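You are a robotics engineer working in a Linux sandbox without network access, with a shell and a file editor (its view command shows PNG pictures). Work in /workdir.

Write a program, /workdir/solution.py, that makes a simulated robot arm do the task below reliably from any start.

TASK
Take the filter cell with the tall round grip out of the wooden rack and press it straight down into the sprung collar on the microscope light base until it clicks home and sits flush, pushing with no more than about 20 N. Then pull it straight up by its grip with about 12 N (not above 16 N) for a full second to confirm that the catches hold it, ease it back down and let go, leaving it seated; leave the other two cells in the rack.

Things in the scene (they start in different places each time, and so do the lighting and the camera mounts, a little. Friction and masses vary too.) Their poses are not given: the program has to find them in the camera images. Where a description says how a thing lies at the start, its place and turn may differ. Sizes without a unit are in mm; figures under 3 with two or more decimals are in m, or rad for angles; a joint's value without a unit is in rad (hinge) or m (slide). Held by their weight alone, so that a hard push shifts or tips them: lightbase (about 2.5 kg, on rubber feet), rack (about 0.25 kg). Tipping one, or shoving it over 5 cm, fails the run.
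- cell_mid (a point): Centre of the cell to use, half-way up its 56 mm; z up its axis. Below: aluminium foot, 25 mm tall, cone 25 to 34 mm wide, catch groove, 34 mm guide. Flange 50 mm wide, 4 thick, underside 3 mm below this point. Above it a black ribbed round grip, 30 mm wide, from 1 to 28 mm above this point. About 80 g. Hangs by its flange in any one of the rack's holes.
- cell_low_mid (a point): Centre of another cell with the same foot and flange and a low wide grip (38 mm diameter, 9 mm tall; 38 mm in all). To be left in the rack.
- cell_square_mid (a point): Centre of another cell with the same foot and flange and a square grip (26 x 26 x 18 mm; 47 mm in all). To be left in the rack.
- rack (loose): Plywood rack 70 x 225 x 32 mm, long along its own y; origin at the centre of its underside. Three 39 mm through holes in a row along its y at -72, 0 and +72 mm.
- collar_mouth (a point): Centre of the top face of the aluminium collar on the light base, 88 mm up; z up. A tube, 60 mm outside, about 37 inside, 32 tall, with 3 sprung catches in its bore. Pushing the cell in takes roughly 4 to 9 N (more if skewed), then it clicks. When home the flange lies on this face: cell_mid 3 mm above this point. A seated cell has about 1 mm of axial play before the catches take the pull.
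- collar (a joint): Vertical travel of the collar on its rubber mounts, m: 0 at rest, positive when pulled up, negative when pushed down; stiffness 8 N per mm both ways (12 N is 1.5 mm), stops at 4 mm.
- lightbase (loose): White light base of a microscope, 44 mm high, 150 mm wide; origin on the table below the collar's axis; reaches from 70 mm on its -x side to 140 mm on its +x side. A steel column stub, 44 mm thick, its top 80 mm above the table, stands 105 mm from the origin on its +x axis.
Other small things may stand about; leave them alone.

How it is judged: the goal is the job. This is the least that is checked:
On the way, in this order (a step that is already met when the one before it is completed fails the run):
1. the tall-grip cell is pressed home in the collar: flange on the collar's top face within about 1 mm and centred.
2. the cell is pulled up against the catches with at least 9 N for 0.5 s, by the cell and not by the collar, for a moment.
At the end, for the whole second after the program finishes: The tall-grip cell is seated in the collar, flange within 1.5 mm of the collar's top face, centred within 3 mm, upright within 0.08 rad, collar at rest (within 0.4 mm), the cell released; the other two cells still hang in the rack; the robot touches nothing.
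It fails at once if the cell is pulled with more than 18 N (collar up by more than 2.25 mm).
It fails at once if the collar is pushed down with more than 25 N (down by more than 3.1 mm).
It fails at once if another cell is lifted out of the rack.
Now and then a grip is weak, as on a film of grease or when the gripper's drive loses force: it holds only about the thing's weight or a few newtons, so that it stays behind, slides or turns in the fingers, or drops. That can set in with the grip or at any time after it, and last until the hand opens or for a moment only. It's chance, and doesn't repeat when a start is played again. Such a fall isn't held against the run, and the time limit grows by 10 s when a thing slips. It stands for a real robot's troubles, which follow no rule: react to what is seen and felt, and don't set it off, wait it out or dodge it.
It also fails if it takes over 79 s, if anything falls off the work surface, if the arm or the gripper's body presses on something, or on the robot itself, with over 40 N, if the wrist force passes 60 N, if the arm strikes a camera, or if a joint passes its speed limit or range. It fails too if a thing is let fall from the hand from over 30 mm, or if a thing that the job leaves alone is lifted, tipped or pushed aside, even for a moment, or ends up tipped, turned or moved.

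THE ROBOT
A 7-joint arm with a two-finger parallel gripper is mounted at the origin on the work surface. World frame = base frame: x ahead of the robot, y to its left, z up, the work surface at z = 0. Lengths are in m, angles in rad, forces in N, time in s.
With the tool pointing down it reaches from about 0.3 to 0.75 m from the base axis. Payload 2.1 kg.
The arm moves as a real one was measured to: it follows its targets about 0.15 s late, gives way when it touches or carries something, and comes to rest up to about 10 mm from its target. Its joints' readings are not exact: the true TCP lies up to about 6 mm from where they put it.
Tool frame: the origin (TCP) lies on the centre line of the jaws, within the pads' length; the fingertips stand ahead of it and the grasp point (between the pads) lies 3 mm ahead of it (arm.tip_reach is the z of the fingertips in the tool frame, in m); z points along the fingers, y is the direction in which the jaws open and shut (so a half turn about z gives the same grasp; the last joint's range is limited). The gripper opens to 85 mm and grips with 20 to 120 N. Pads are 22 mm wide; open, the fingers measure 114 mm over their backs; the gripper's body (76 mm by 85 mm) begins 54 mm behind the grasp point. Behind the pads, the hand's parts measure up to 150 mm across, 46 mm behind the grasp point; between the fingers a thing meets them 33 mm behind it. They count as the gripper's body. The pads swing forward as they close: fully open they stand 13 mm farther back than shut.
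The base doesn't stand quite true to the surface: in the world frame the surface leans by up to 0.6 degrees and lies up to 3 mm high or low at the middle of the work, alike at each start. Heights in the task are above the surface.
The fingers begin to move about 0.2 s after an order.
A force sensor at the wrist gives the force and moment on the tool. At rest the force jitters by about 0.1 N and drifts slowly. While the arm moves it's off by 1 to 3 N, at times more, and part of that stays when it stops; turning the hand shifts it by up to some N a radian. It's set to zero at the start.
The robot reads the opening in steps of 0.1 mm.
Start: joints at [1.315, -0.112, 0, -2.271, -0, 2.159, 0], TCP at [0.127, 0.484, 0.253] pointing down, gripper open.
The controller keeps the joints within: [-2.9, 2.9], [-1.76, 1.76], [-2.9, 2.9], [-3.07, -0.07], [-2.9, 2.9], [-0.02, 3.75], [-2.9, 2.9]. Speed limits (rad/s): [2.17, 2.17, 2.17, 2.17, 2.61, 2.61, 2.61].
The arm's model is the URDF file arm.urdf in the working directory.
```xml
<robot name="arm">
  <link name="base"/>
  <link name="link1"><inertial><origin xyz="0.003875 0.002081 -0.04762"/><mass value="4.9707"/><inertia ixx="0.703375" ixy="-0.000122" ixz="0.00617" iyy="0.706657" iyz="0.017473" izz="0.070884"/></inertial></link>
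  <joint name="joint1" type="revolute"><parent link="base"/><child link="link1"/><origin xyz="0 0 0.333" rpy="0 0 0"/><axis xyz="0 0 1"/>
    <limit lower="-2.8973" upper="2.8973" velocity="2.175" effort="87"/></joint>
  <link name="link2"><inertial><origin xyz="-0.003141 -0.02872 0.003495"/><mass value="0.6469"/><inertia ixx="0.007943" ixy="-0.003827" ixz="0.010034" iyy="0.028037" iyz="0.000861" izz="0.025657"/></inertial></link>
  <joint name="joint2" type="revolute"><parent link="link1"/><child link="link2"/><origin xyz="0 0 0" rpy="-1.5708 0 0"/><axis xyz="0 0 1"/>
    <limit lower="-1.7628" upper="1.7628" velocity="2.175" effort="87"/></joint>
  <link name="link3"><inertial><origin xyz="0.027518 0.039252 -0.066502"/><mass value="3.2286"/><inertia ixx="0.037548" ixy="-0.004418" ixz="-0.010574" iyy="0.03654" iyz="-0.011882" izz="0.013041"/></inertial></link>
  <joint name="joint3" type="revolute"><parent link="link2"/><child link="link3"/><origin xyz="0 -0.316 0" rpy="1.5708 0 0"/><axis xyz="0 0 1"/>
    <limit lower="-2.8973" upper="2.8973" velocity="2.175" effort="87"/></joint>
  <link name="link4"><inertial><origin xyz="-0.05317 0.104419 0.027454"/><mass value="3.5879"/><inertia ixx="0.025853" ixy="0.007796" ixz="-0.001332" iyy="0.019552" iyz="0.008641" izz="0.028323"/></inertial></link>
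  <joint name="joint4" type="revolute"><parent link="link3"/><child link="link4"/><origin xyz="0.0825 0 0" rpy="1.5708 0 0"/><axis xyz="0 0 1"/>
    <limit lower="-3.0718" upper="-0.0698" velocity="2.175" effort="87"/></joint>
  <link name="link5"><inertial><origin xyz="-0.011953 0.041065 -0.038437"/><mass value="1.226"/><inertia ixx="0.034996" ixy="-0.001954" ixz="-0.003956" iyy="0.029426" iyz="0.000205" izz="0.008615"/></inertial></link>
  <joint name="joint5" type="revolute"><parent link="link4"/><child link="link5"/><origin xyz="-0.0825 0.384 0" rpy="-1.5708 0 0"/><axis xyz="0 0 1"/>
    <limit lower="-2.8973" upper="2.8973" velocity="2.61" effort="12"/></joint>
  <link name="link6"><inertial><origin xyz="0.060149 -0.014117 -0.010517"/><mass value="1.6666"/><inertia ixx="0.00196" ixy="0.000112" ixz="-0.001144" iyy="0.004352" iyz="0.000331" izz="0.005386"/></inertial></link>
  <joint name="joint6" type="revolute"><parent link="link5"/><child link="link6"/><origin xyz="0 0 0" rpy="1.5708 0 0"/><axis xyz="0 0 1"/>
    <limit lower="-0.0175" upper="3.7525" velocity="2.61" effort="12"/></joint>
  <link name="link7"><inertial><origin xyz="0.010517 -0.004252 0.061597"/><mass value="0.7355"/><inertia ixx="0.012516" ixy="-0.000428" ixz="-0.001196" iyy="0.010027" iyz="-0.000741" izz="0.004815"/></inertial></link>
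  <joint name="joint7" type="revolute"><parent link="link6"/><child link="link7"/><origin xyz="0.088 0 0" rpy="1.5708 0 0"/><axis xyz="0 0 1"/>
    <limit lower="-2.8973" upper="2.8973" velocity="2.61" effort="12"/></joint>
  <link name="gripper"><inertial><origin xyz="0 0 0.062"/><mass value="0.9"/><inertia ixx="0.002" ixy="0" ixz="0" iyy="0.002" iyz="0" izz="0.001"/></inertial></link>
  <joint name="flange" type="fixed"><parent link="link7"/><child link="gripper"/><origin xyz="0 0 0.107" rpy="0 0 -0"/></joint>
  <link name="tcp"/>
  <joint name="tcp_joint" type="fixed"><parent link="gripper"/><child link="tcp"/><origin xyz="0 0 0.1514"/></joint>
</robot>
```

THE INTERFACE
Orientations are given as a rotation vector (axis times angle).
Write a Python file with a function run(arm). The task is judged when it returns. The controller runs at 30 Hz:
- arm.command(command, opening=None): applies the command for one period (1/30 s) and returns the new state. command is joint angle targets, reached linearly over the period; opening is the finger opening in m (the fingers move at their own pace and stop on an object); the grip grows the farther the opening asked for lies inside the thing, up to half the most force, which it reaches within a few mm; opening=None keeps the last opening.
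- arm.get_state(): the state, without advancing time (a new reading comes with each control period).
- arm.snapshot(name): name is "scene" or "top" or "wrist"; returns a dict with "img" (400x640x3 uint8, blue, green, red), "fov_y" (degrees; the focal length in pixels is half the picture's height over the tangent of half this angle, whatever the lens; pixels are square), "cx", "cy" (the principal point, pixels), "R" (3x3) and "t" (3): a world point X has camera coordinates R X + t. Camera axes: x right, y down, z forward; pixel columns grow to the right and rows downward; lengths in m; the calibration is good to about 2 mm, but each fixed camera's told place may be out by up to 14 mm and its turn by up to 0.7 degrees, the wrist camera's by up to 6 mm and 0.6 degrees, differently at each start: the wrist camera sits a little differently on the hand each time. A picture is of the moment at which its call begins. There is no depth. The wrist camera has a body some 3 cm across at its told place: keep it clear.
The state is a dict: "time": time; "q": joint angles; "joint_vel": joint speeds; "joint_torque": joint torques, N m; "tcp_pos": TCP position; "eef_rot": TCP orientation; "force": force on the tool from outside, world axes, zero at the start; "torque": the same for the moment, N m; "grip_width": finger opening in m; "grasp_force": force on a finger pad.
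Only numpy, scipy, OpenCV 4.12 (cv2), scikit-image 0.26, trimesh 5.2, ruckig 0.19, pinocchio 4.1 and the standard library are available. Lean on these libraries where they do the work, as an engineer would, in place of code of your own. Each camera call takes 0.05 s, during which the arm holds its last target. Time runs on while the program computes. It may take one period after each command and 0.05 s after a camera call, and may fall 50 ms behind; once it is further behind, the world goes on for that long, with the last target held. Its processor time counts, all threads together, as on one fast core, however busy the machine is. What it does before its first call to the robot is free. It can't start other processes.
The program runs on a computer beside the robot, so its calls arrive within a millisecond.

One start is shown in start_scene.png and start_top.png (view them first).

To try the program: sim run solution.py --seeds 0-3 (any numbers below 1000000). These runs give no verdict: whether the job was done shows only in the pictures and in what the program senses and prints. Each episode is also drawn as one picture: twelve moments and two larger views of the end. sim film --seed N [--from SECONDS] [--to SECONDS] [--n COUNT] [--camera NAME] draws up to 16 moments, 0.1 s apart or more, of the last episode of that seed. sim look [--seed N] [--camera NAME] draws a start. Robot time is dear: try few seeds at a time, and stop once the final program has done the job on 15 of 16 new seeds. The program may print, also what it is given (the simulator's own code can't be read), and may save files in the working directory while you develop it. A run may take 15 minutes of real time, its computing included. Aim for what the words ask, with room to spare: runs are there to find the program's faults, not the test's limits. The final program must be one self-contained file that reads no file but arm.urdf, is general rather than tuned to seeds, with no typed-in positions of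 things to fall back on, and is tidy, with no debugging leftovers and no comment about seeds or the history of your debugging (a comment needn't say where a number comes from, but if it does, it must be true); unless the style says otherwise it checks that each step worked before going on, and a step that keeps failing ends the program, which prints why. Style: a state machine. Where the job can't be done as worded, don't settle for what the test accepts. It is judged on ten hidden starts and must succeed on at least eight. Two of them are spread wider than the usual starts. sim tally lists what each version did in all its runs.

View /workdir/start_scene.png

View /workdir/start_top.png

```bash
cd /workdir; ls -la; sim --help; nproc; python3 -V
```

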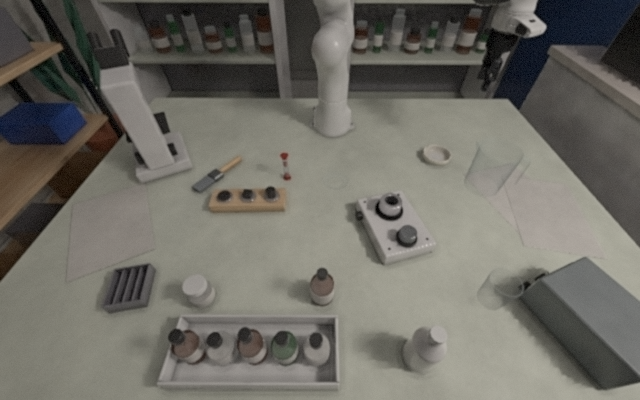

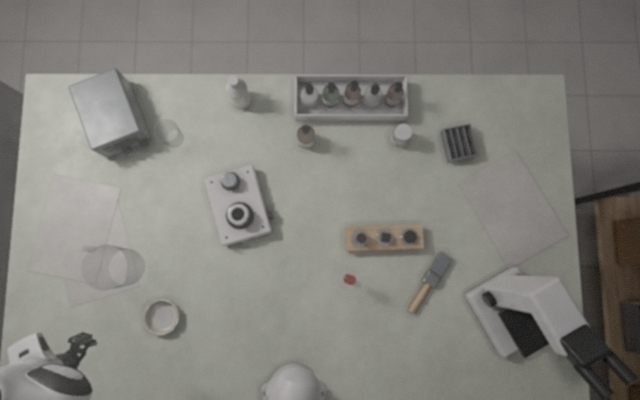

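```text
total 628
drwxr-xr-x  3 agent agent   4096 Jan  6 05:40 .
drwxr-xr-x 23 root  root    4096 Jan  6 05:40 ..
-rw-r--r--  1 agent agent   3563 Jan  1  1970 arm.urdf
drwxr-xr-x  2 agent agent   4096 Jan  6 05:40 pics
-rw-r--r--  1 agent agent 334825 Jan  1  1970 start_scene.png
-rw-r--r--  1 agent agent 288428 Jan  1  1970 start_top.png
usage: sim [-h] {run,look,film,tally} ...

positional arguments:
  {run,look,film,tally}

options:
  -h, --help            show this help message and exit
4
Python 3.13.15
```

```bash
cd /workdir; sim run -h; sim look -h; sim film -h; for s in 1 2 3 4 5 6; do sim look --seed $s --camera top; done; sim look --seed 1 --camera wrist; ls pics
```

```text
usage: sim run [-h] [--seeds SEEDS] [--film] program

positional arguments:
  program

options:
  -h, --help     show this help message and exit
  --seeds SEEDS
  --film
usage: sim look [-h] [--seed SEED] [--camera CAMERA]

options:
  -h, --help       show this help message and exit
  --seed SEED
  --camera CAMERA
usage: sim film [-h] [--seed SEED] [--from START] [--to STOP] [--n N]
                [--camera CAMERA]

options:
  -h, --help       show this help message and exit
  --seed SEED
  --from START
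  --to STOP
  --n N
  --camera CAMERA
picture: /workdir/pics/look_1.png
picture: /workdir/pics/look_2.png
picture: /workdir/pics/look_3.png
picture: /workdir/pics/look_4.png
picture: /workdir/pics/look_5.png
picture: /workdir/pics/look_6.png
picture: /workdir/pics/look_7.png
look_1.png
look_2.png
look_3.png
look_4.png
look_5.png
look_6.png
look_7.png
```

```bash
cd /workdir; python3 -c "
import cv2,numpy as np
I=[cv2.imread(f'pics/look_{i}.png') for i in range(1,8)]
print([i.shape for i in I])
cv2.imwrite('m.png',np.vstack([np.hstack(I[0:2]),np.hstack(I[2:4]),np.hstack(I[4:6])]))"
```

View /workdir/m.png

View /workdir/pics/look_7.png

```text
[(400, 640, 3), (400, 640, 3), (400, 640, 3), (400, 640, 3), (400, 640, 3), (400, 640, 3), (400, 640, 3)]
```

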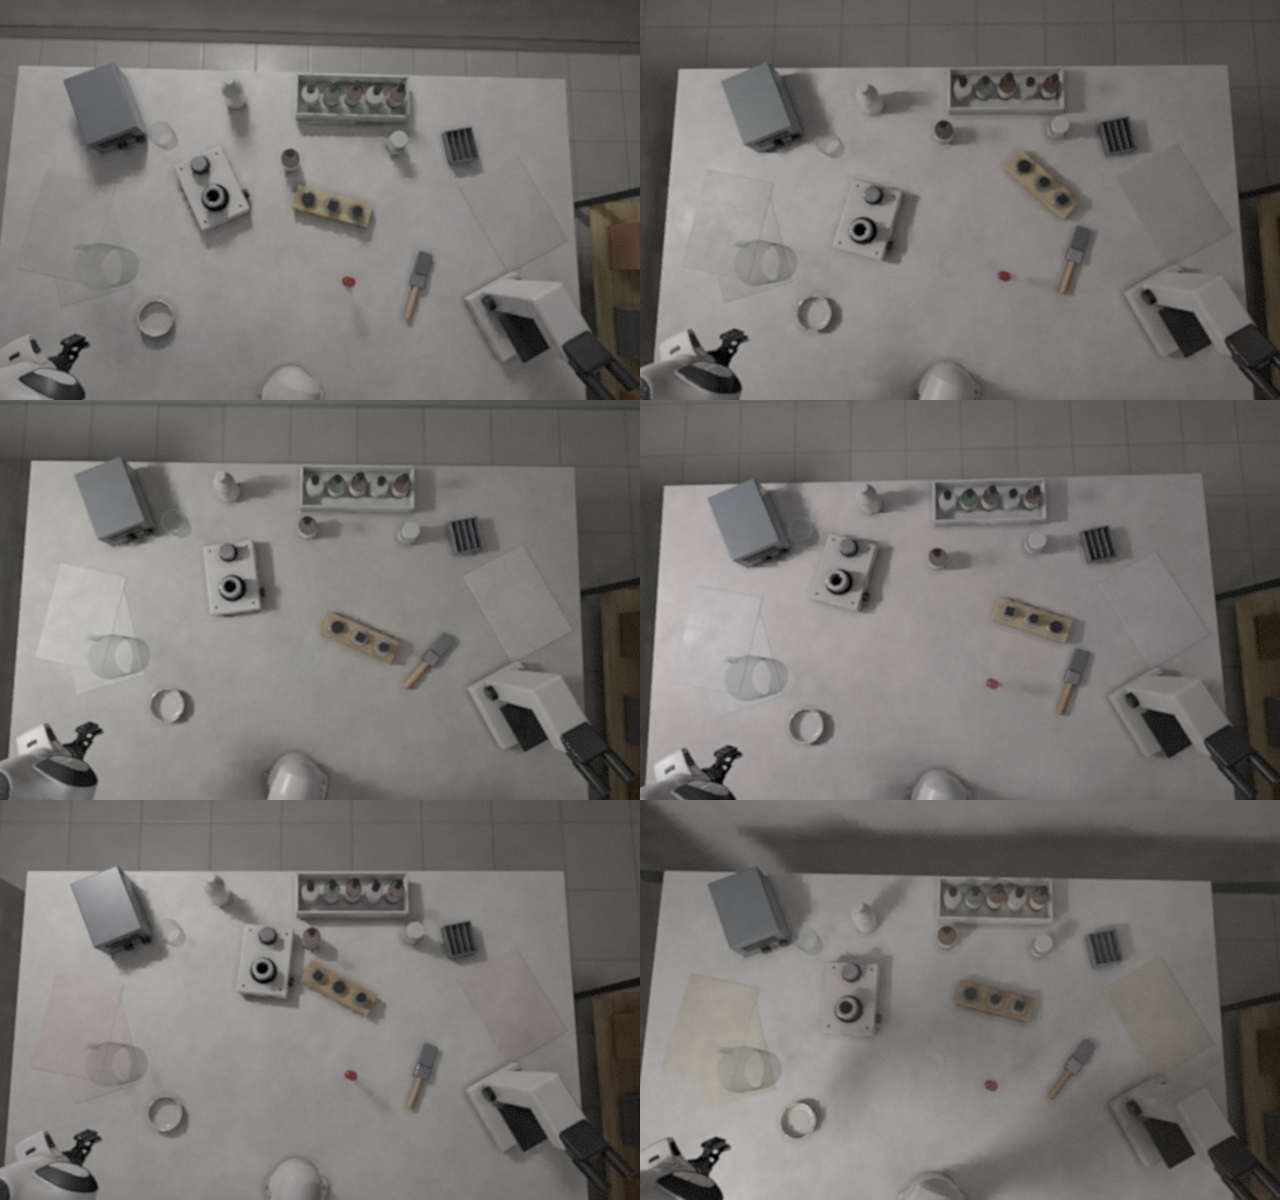

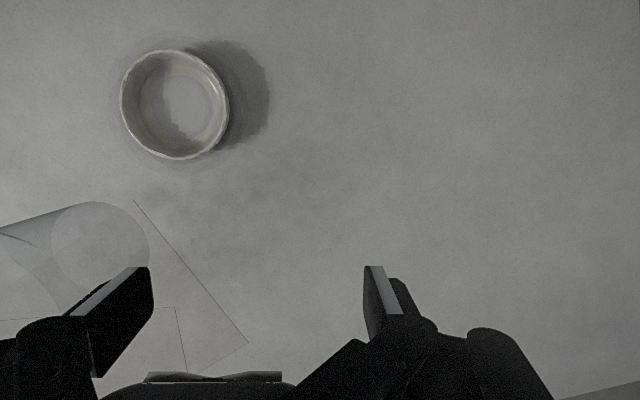

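```bash
cd /workdir; mkdir -p d; cat > dump.py <<'E'
import numpy as np, pickle, time
from scipy.spatial.transform import Rotation as Ro
def run(arm):
    np.set_printoptions(precision=4,suppress=True)
    s=arm.get_state(); print(s, arm.tip_reach, [a for a in dir(arm) if a[0]!='_'])
    D={n:arm.snapshot(n) for n in ('scene','top','wrist')}
    for n,c in D.items():
        R=np.array(c['R']);t=np.array(c['t'])
        print(n,list(c),c['fov_y'],c['cx'],c['cy'],-R.T@t)
    Rt=Ro.from_rotvec(s['eef_rot']).as_matrix()
    print(Rt, Rt.T@(-R.T@t-s['tcp_pos']), Rt.T@R.T)
    D['s']=s
    pickle.dump(D,open(f'd/start_{time.time_ns()}.pkl','wb'))
E
sim run dump.py --seeds 0-1; ls d
```

```text
seed 0: ran (1.45 s)
  peaks (forces smoothed over 0.04 s; joint_speed as a share of its limit): {'wrist_N': 0.06, 'joint_speed': 0.0}
  printed:
    {'time': 0.0, 'q': array([ 1.315 , -0.1125,  0.    , -2.2721, -0.    ,  2.159 ,  0.    ]), 'joint_vel': array([-0.0021, -0.0011, -0.0019,  0.0001,  0.0012,  0.0036,  0.0002]), 'joint_torque': array([ -0.0737, -26.2573,  -0.1685,  22.5357,   0.5735,   2.5029,
             0.0082]), 'tcp_pos': array([0.1264, 0.4832, 0.2531]), 'eef_rot': array([ 2.4863,  1.9197, -0.0008]), 'force': array([0., 0., 0.]), 'torque': array([-0.0018, -0.0011, -0.0027]), 'grasp_force': 0.0, 'grip_width': 0.08536} 0.022 ['IKError', 'command', 'get_state', 'snapshot', 'tip_reach']
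    scene ['img', 'fov_y', 'cx', 'cy', 'R', 't'] 71.14924220918951 323.63838861268846 200.22557649989588 [ 1.0092 -0.0452  0.6646]
    top ['img', 'fov_y', 'cx', 'cy', 'R', 't'] 48.062336109294534 311.20560947449087 205.70529952368236 [ 0.3564 -0.0499  1.3422]
    wrist ['img', 'fov_y', 'cx', 'cy', 'R', 't'] 59.40684048032097 315.3633454250431 205.5941310284488 [0.0899 0.4243 0.3734]
    [[ 0.253   0.9675 -0.0002]
     [ 0.9675 -0.253  -0.0006]
     [-0.0006  0.     -1.    ]] [-0.0663 -0.0203 -0.1202] [[ 0.      0.9651  0.2619]
     [-1.      0.0001 -0.0001]
     [-0.0001 -0.2619  0.9651]]
seed 1: ran (1.45 s)
  peaks (forces smoothed over 0.04 s; joint_speed as a share of its limit): {'wrist_N': 0.06, 'joint_speed': 0.0}
  printed:
    {'time': 0.0, 'q': array([ 1.315 , -0.1124,  0.    , -2.2721,  0.    ,  2.159 , -0.    ]), 'joint_vel': array([-0.0018, -0.0003,  0.0021,  0.0019,  0.0015,  0.002 ,  0.0008]), 'joint_torque': array([ -0.0714, -26.2398,  -0.1601,  22.5565,   0.5891,   2.5096,
             0.008 ]), 'tcp_pos': array([0.1264, 0.4832, 0.2531]), 'eef_rot': array([ 2.4863,  1.9197, -0.0008]), 'force': array([0., 0., 0.]), 'torque': array([ 0.0026, -0.006 ,  0.0018]), 'grasp_force': 0.0, 'grip_width': 0.08536} 0.022 ['IKError', 'command', 'get_state', 'snapshot', 'tip_reach']
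    scene ['img', 'fov_y', 'cx', 'cy', 'R', 't'] 71.14924220918951 323.63838861268846 200.22557649989588 [ 0.9968 -0.022   0.6576]
    top ['img', 'fov_y', 'cx', 'cy', 'R', 't'] 48.062336109294534 311.20560947449087 205.70529952368236 [ 0.3458 -0.026   1.3179]
    wrist ['img', 'fov_y', 'cx', 'cy', 'R', 't'] 59.40684048032097 315.3633454250431 205.5941310284488 [0.09   0.4243 0.3734]
    [[ 0.253   0.9675 -0.0002]
     [ 0.9675 -0.253  -0.0006]
     [-0.0006 -0.     -1.    ]] [-0.0663 -0.0203 -0.1202] [[ 0.      0.9651  0.2619]
     [-1.      0.0001 -0.0001]
     [-0.0001 -0.2619  0.9651]]
2 run
start_1799214081068666957.pkl
start_1799214082044963629.pkl
```

```bash
cd /workdir; python3 -c "
import cv2,numpy as np
P=[(1,215,195,333,205),(2,222,228,402,185),(3,232,187,360,237),(4,198,180,393,218),(5,263,168,340,188),(6,207,208,354,200)]
T=[];U=[]
for i,a,b,c,d in P:
  I=cv2.imread(f'pics/look_{i}.png')
  T.append(cv2.resize(I[b-50:b+40,a-45:a+45],None,fx=4,fy=4,interpolation=cv2.INTER_CUBIC))
  U.append(cv2.resize(I[d-45:d+45,c-45:c+45],None,fx=4,fy=4,interpolation=cv2.INTER_CUBIC))
cv2.imwrite('m.png',np.vstack([np.hstack(T[:3]),np.hstack(T[3:]),np.hstack(U[:3]),np.hstack(U[3:])]))"
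```

View /workdir/m.png

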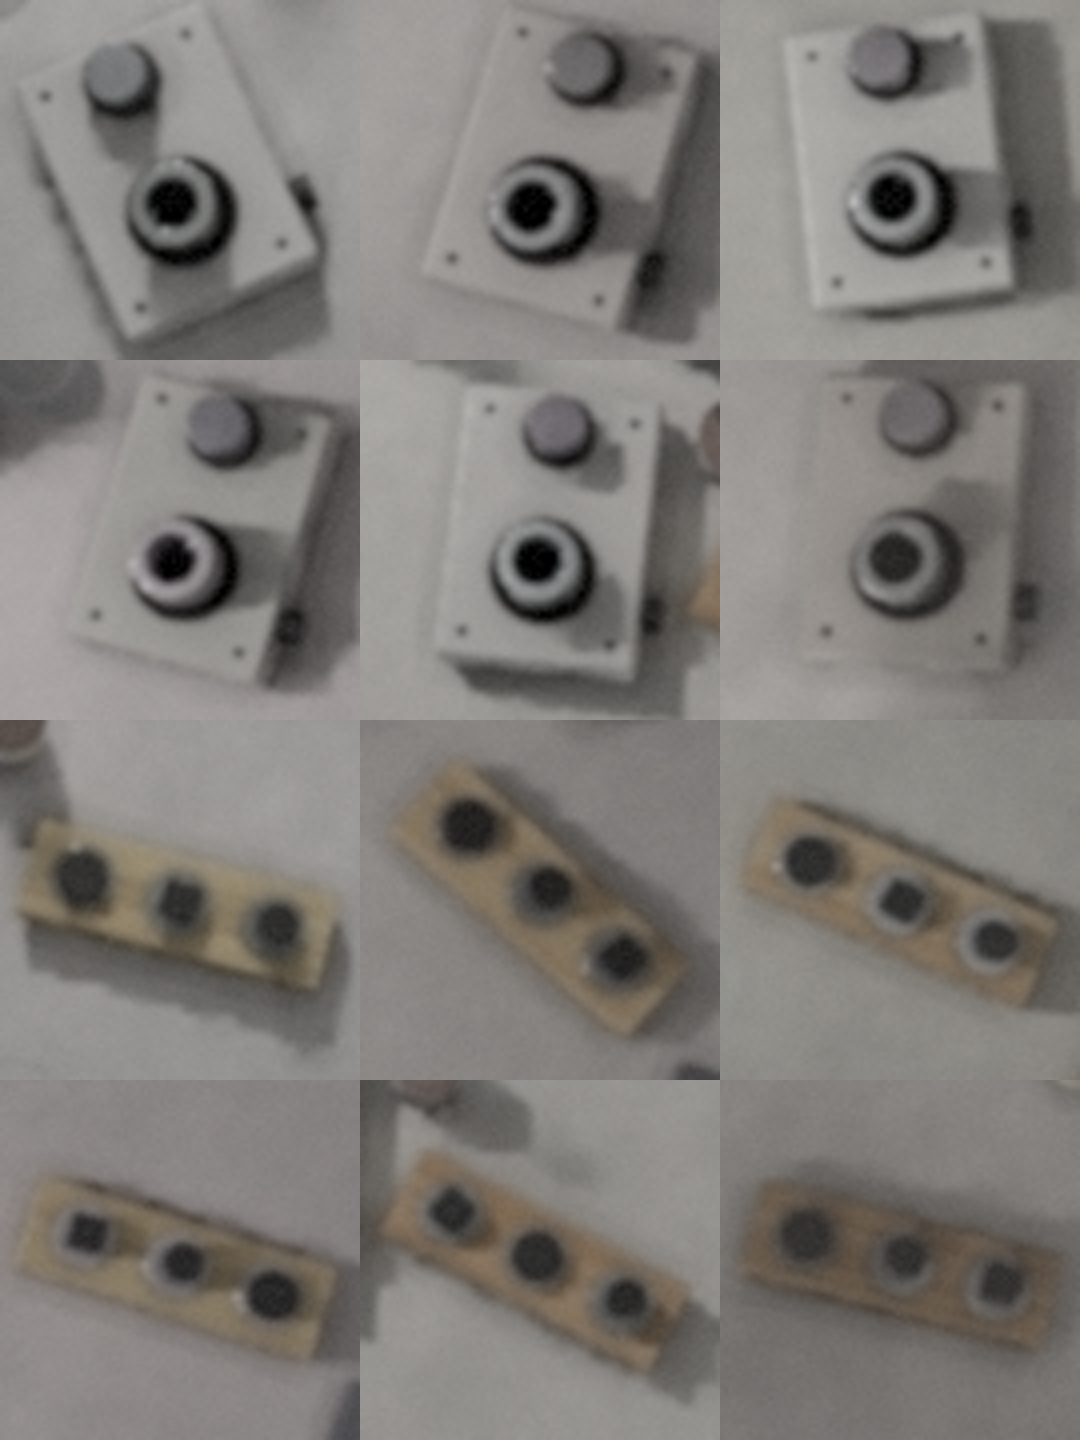

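```bash
cd /workdir; cat > core.py <<'E'
import numpy as np, cv2, pinocchio as pin
from scipy.spatial.transform import Rotation
from scipy.optimize import least_squares
from scipy.ndimage import map_coordinates
cv2.setNumThreads(1)
DT=1/30
class Camera:
    def __init__(s, shot):
        s.img=np.asarray(shot['img']); s.R=np.asarray(shot['R'],float); s.t=np.asarray(shot['t'],float)
        s.f=s.img.shape[0]/2/np.tan(np.radians(shot['fov_y'])/2); s.c=np.array([shot['cx'],shot['cy']])
    def project(s,X):
        P=X@s.R.T+s.t
        return s.f*P[...,:2]/P[...,2:]+s.c
    def plan(s,lo,hi,z,step):
        g=np.stack(np.meshgrid(np.arange(lo[0],hi[0],step),np.arange(lo[1],hi[1],step),[z],indexing='ij'),-1)[:,:,0]
        uv=s.project(g).astype(np.float32)
        return cv2.remap(s.img,uv[...,0],uv[...,1],cv2.INTER_LINEAR,borderMode=cv2.BORDER_REPLICATE),g
LO,HI=(0.15,-0.55),(0.9,0.55)
def grid(half,step):
    a=np.arange(-round(half/step),round(half/step)+1)*step
    return np.meshgrid(a,a,indexing='ij')
def find_rack(cam):
    step=.004
    im,g=cam.plan(LO,HI,.036,step)
    b,gr,r=np.moveaxis(im.astype(np.float32),2,0)
    warm=(r-b)/(r+b+20); warm=np.clip((warm-np.median(warm))/.12,0,1)
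    x,y=grid(.14,step); best=(-9,)
    for a in np.radians(np.arange(-90,90,6)):
        u,v=x*np.cos(a)+y*np.sin(a),y*np.cos(a)-x*np.sin(a)
        body=(abs(u)<.035)&(abs(v)<.1125)
        d=np.min([np.hypot(u,v-k) for k in(-.072,0,.072)],0)
        wood=body&(d>.025); rest=((abs(u)<.05)&(abs(v)<.128)&~body)|(d<.02)
        k=(wood/wood.sum()-rest/rest.sum()).astype(np.float32)
        sc=cv2.filter2D(warm,-1,k); i=np.unravel_index(sc.argmax(),sc.shape)
        if sc[i]>best[0]: best=(sc[i],g[i],a)
    return best
def find_collar(cam):
    step=.002
    im,g=cam.plan(LO,HI,.088,step)
    L=np.log(cv2.cvtColor(im,cv2.COLOR_BGR2GRAY).astype(np.float32)+20)
    x,y=grid(.06,step); r=np.hypot(x,y); th=np.arctan2(y,x)
    mean=lambda m: cv2.filter2D(L,-1,(m/m.sum()).astype(np.float32))
    bore=mean(r<.013)
    sec=np.floor(th/np.pi*3)%6
    face=np.min([mean((r>.021)&(r<.028)&(sec==k)) for k in range(6)],0)
    mount=mean((r>.032)&(r<.038)); deck=mean((r>.048)&(r<.058))
    sc=np.minimum(face-bore,2*np.minimum(face-mount,deck-mount)+.2)
    i=np.unravel_index(sc.argmax(),sc.shape)
    s2=sc.copy(); s2[np.linalg.norm(g-g[i],axis=2)<.04]=-9
    return sc[i],g[i],s2.max()
def down(yaw):
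    c,s=np.cos(yaw),np.sin(yaw)
    return np.array([[c,s,0],[s,-c,0],[0,0,-1.]])
class Kin:
    def __init__(s):
        s.m=pin.buildModelFromUrdf('arm.urdf'); s.d=s.m.createData(); s.f=s.m.getFrameId('tcp')
    def fk(s,q):
        pin.framesForwardKinematics(s.m,s.d,q); T=s.d.oMf[s.f]; return T.translation.copy(),T.rotation.copy()
    def jac(s,q): return pin.computeFrameJacobian(s.m,s.d,q,s.f,pin.LOCAL_WORLD_ALIGNED)
    def ik(s,p,R,q):
        q=q.copy(); free=[0,1,3,4,5,6]
        for _ in range(20):
            p0,R0=s.fk(q); e=np.r_[p-p0,pin.log3(R@R0.T)]
            if np.abs(e).max()<1e-6: break
            q[free]+=np.linalg.solve(s.jac(q)[:,free],e)
        return q
E
cat > t1.py <<'E'
from core import *
import pickle,glob,time
for f in sorted(glob.glob('d/start*')):
    D=pickle.load(open(f,'rb')); c=Camera(D['top']); t=time.time(); print(find_rack(c),find_collar(c),time.time()-t)
for i in range(1,7):
    c.img=cv2.imread(f'pics/look_{i}.png'); print(find_rack(c),find_collar(c))
E
python3 t1.py
cat > ex1.py <<'E'
exec(open('core.py').read())
import pickle,time
def run(arm):
    np.set_printoptions(precision=4,suppress=True,linewidth=200)
    K=Kin(); top=arm.snapshot('top'); c=Camera(top); _,rp,ra=find_rack(c); _,cp,_=find_collar(c); print(rp,ra,cp)
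    s=arm.get_state(); S=dict(q=np.array(s['q'])); S['p'],R=K.fk(S['q']); S['yaw']=np.arctan2(R[1,0],R[0,0])
    log=[];shots=[]
    def go(p,yaw,T,hold=.8):
        p0,y0=S['p'],S['yaw']; n=int(T*30)
        for i in range(1,n+1+int(hold*30)):
            u=min(i/n,1); u=u**3*(10-15*u+6*u*u)
            S['p']=p0+(np.array(p)-p0)*u; S['yaw']=y0+(yaw-y0)*u
            S['q']=K.ik(S['p'],down(S['yaw']),S['q']); s=arm.command(S['q']); log.append((S['p'],S['q'],s))
        print(s['time'],(s['tcp_pos']-S['p'])*1e3,(s['q']-S['q'])*1e3,s['force'])
        shots.append((arm.snapshot('wrist'),s))
    go([cp[0],cp[1],.25],0,2.5)
    go([cp[0]-.02,cp[1],.18],0,1.2)
    go([cp[0],cp[1],.14],0,1)
    go([cp[0],cp[1],.18],1.2,1.5)
    go([cp[0],cp[1],.18],-1.2,2.5)
    go([rp[0],rp[1],.22],ra,2.5)
    go([rp[0]-.02,rp[1],.16],ra,1.2)
    go([rp[0],rp[1],.12],ra,1)
    for w in (.055,.03,0):
        for i in range(25): s=arm.command(S['q'],w)
        shots.append((arm.snapshot('wrist'),s))
    pickle.dump(dict(top=top,log=log,shots=shots,rp=rp,ra=ra,cp=cp),open(f'd/ex1_{time.time_ns()}.pkl','wb'))
E
```

```text
(np.float32(0.61212033), array([ 0.514, -0.094,  0.036]), np.float64(-0.20943951023931956)) (np.float32(1.2004359), array([0.532, 0.236, 0.088]), np.float32(0.13570137)) 0.19215679168701172
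(np.float32(0.5530513), array([ 0.666, -0.118,  0.036]), np.float64(0.4188790204786391)) (np.float32(1.0025132), array([0.608, 0.148, 0.088]), np.float32(0.19583817)) 0.1842670440673828
(np.float32(0.5951576), array([ 0.522, -0.098,  0.036]), np.float64(-0.20943951023931956)) (np.float32(1.1860726), array([0.544, 0.24 , 0.088]), np.float32(0.116715625))
(np.float32(0.58265907), array([ 0.59 , -0.302,  0.036]), np.float64(-0.7330382858376184)) (np.float32(1.2534544), array([0.448, 0.216, 0.088]), np.float32(0.16338749))
(np.float32(0.61895573), array([ 0.434, -0.178,  0.036]), np.float64(-0.4188790204786391)) (np.float32(1.1292937), array([0.57 , 0.192, 0.088]), np.float32(0.43881625))
(np.float32(0.6142816), array([ 0.486, -0.274,  0.036]), np.float64(-0.3141592653589793)) (np.float32(0.9472391), array([0.59 , 0.29 , 0.088]), np.float32(0.09200974))
(np.float32(0.69151413), array([ 0.578, -0.118,  0.036]), np.float64(-0.5235987755982988)) (np.float32(1.1256077), array([0.624, 0.102, 0.088]), np.float32(0.18948098))
(np.float32(0.59544367), array([ 0.538, -0.162,  0.036]), np.float64(-0.20943951023931956)) (np.float32(0.72285956), array([0.51 , 0.26 , 0.088]), np.float32(0.11448784))
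```

```bash
cd /workdir; sim run ex1.py --seeds 0-1,6; cat > v.py <<'E'
import pickle,glob,cv2,numpy as np
for k,f in enumerate(sorted(glob.glob('d/ex1*'))):
    D=pickle.load(open(f,'rb')); I=[s[0]['img'] for s in D['shots']]; I.append(D['top']['img'])
    cv2.imwrite(f'm{k}.png',np.vstack([np.hstack(I[i:i+3]) for i in range(0,12,3)]))
E
python3 v.py
```

```text
seed 0: ran (24.34 s, 0.14 s of it while the program computed)
  peaks (forces smoothed over 0.04 s; joint_speed as a share of its limit): {'wrist_N': 0.97, 'joint_speed': 0.68}
  printed:
    [ 0.666 -0.118  0.036] 0.4188790204786391 [0.608 0.148 0.088]
    3.4917 [-1.0192 -1.1982 -0.7709] [ 19.1339 -14.6792 -20.5515 -26.961    0.0057  28.9068 -15.8322] [ 1.0505 -1.0843 -0.1097]
    5.5417 [-3.4914 -2.7783  0.6799] [ 11.3185   0.9027 -13.9458   8.4714   0.0151 -29.2999 -16.2734] [ 0.9581 -1.1828 -0.2953]
    7.3917 [-6.5097 -2.2235  1.1055] [ 13.5738 -11.3166 -13.9656 -10.7229   0.0073 -16.0817  -8.4674] [ 0.7699 -0.9003 -0.0972]
    9.7417 [ 3.6237  0.3894 -4.8103] [ 13.5678   8.2286 -13.9594  -4.621   -0.0064  26.5931  14.8437] [-0.2044 -0.0447 -0.1162]
    13.0917 [ 2.7116  0.0848 -5.1564] [ 13.4461   8.2433 -13.9656  -4.6158   0.0092  22.8697 -15.0771] [ 0.309  -2.1323 -0.1127]
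    16.4417 [-1.6236  0.3255 -0.1308] [ 14.1746 -17.6576 -14.4031 -31.7758   0.004   30.8411  15.0521] [ 0.7442 -0.4433 -0.1124]
    18.4917 [-3.5379  0.9741  0.5807] [ 15.1039   1.8336 -14.3898   9.3712  -0.0019 -28.1352  15.8419] [ 0.8107 -0.4137 -0.0116]
    20.3417 [-6.928   0.128   1.4581] [  9.7767 -13.1712 -11.1897 -14.5105  -0.0075 -12.7482  10.5276] [ 0.9292 -0.5665  0.0982]
seed 1: ran (24.33 s, 0.13 s of it while the program computed)
  peaks (forces smoothed over 0.04 s; joint_speed as a share of its limit): {'wrist_N': 0.77, 'joint_speed': 0.68}
  printed:
    [ 0.514 -0.094  0.036] -0.20943951023931956 [0.532 0.236 0.088]
    3.4833 [-0.827  -1.2351 -0.8082] [ 19.7197 -14.0086 -20.8729 -24.9358  -0.002   28.0394 -15.9504] [-1.127   0.3214 -0.0915]
    5.5333 [-2.9681 -3.8526  0.8967] [  5.3248  -0.3613  -9.0733   7.5699   0.0139 -29.9644 -17.1556] [-0.8686  0.1047  0.3803]
    7.3833 [-6.2317 -2.6688  1.0557] [  9.7142 -10.7434  -9.0834  -8.6955   0.0171 -18.2211  -2.7654] [-0.9206  0.268   0.1235]
    9.7333 [ 3.1469  1.5871 -4.8871] [ 9.7099  9.0743 -9.0915 -4.6951  0.0097 27.242  15.0492] [ 0.0069  0.0245 -0.0117]
    13.0833 [ 2.2339  1.0558 -5.2554] [  9.4929   9.0753  -9.0695  -4.6834   0.0071  23.1427 -14.8733] [-1.4132  1.1392  0.2865]
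    16.4333 [ 3.5382  0.1981 -4.9617] [ 19.7024   9.5124 -18.098   -5.3154   0.0059  26.5144  15.3833] [-1.4416  0.3319 -0.125 ]
    18.4833 [-3.7457  1.6751  1.2403] [ 20.23    -1.7197 -18.1114   7.2284  -0.0026 -30.0638  15.9904] [-1.1415  0.4478  0.085 ]
    20.3333 [-6.1084  0.608   1.1142] [ 13.0488 -10.0162 -13.3232  -6.246    0.0018 -19.5178   8.8554] [-1.3714  0.1797 -0.1607]
seed 6: ran (24.32 s, 0.12 s of it while the program computed)
  peaks (forces smoothed over 0.04 s; joint_speed as a share of its limit): {'wrist_N': 0.77, 'joint_speed': 0.68}
  printed:
    [ 0.55  -0.174  0.036] -0.20943951023931956 [0.514 0.242 0.088]
    3.475 [-0.7617 -1.1342 -0.8806] [ 19.8635 -13.5626 -20.9246 -24.1409   0.0084  27.7488 -15.9399] [ 0.4273 -0.8515  0.3193]
    5.525 [-2.8858 -3.9944  0.9338] [  4.3742  -0.6357  -8.3898   7.3941   0.0222 -30.1072 -17.3448] [ 0.0185 -0.726   0.0425]
    7.375 [-6.1801 -2.661   1.0455] [  9.2215 -10.6224  -8.3847  -8.163    0.0167 -18.7194  -1.8703] [ 0.2448 -0.7069 -0.0619]
    9.725 [ 3.0277  1.77   -4.9098] [ 9.2176  9.3874 -8.3846 -4.6905  0.0079 27.418  15.1357] [ 0.039  -0.1036 -0.0421]
    13.075 [ 2.1195  1.1774 -5.2835] [  8.9618   9.3679  -8.3904  -4.7064   0.0207  23.2606 -14.8148] [-0.1295 -1.6044  0.3235]
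    16.425 [-0.9253  1.1185 -0.3482] [ 21.376  -14.1032 -19.6653 -24.5971   0.0084  28.6433  15.5743] [ 0.5643 -0.8684 -0.1035]
    18.475 [-3.7125  1.6693  1.1911] [ 21.1908  -1.2178 -19.6396   7.192    0.0098 -29.4353  15.776 ] [ 0.142  -0.923  -0.0366]
    20.325 [-6.3418  1.1301  1.2377] [ 10.3896 -10.579  -11.1413  -8.2231   0.0457 -17.7599   4.9908] [ 0.1549 -0.8614  0.3051]
seed 0 drawn, picture: /workdir/pics/film_5_0.png
seed 1 drawn, picture: /workdir/pics/film_5_1.png
seed 6 drawn, picture: /workdir/pics/film_5_6.png
3 run
```

View /workdir/m0.png

View /workdir/m2.png

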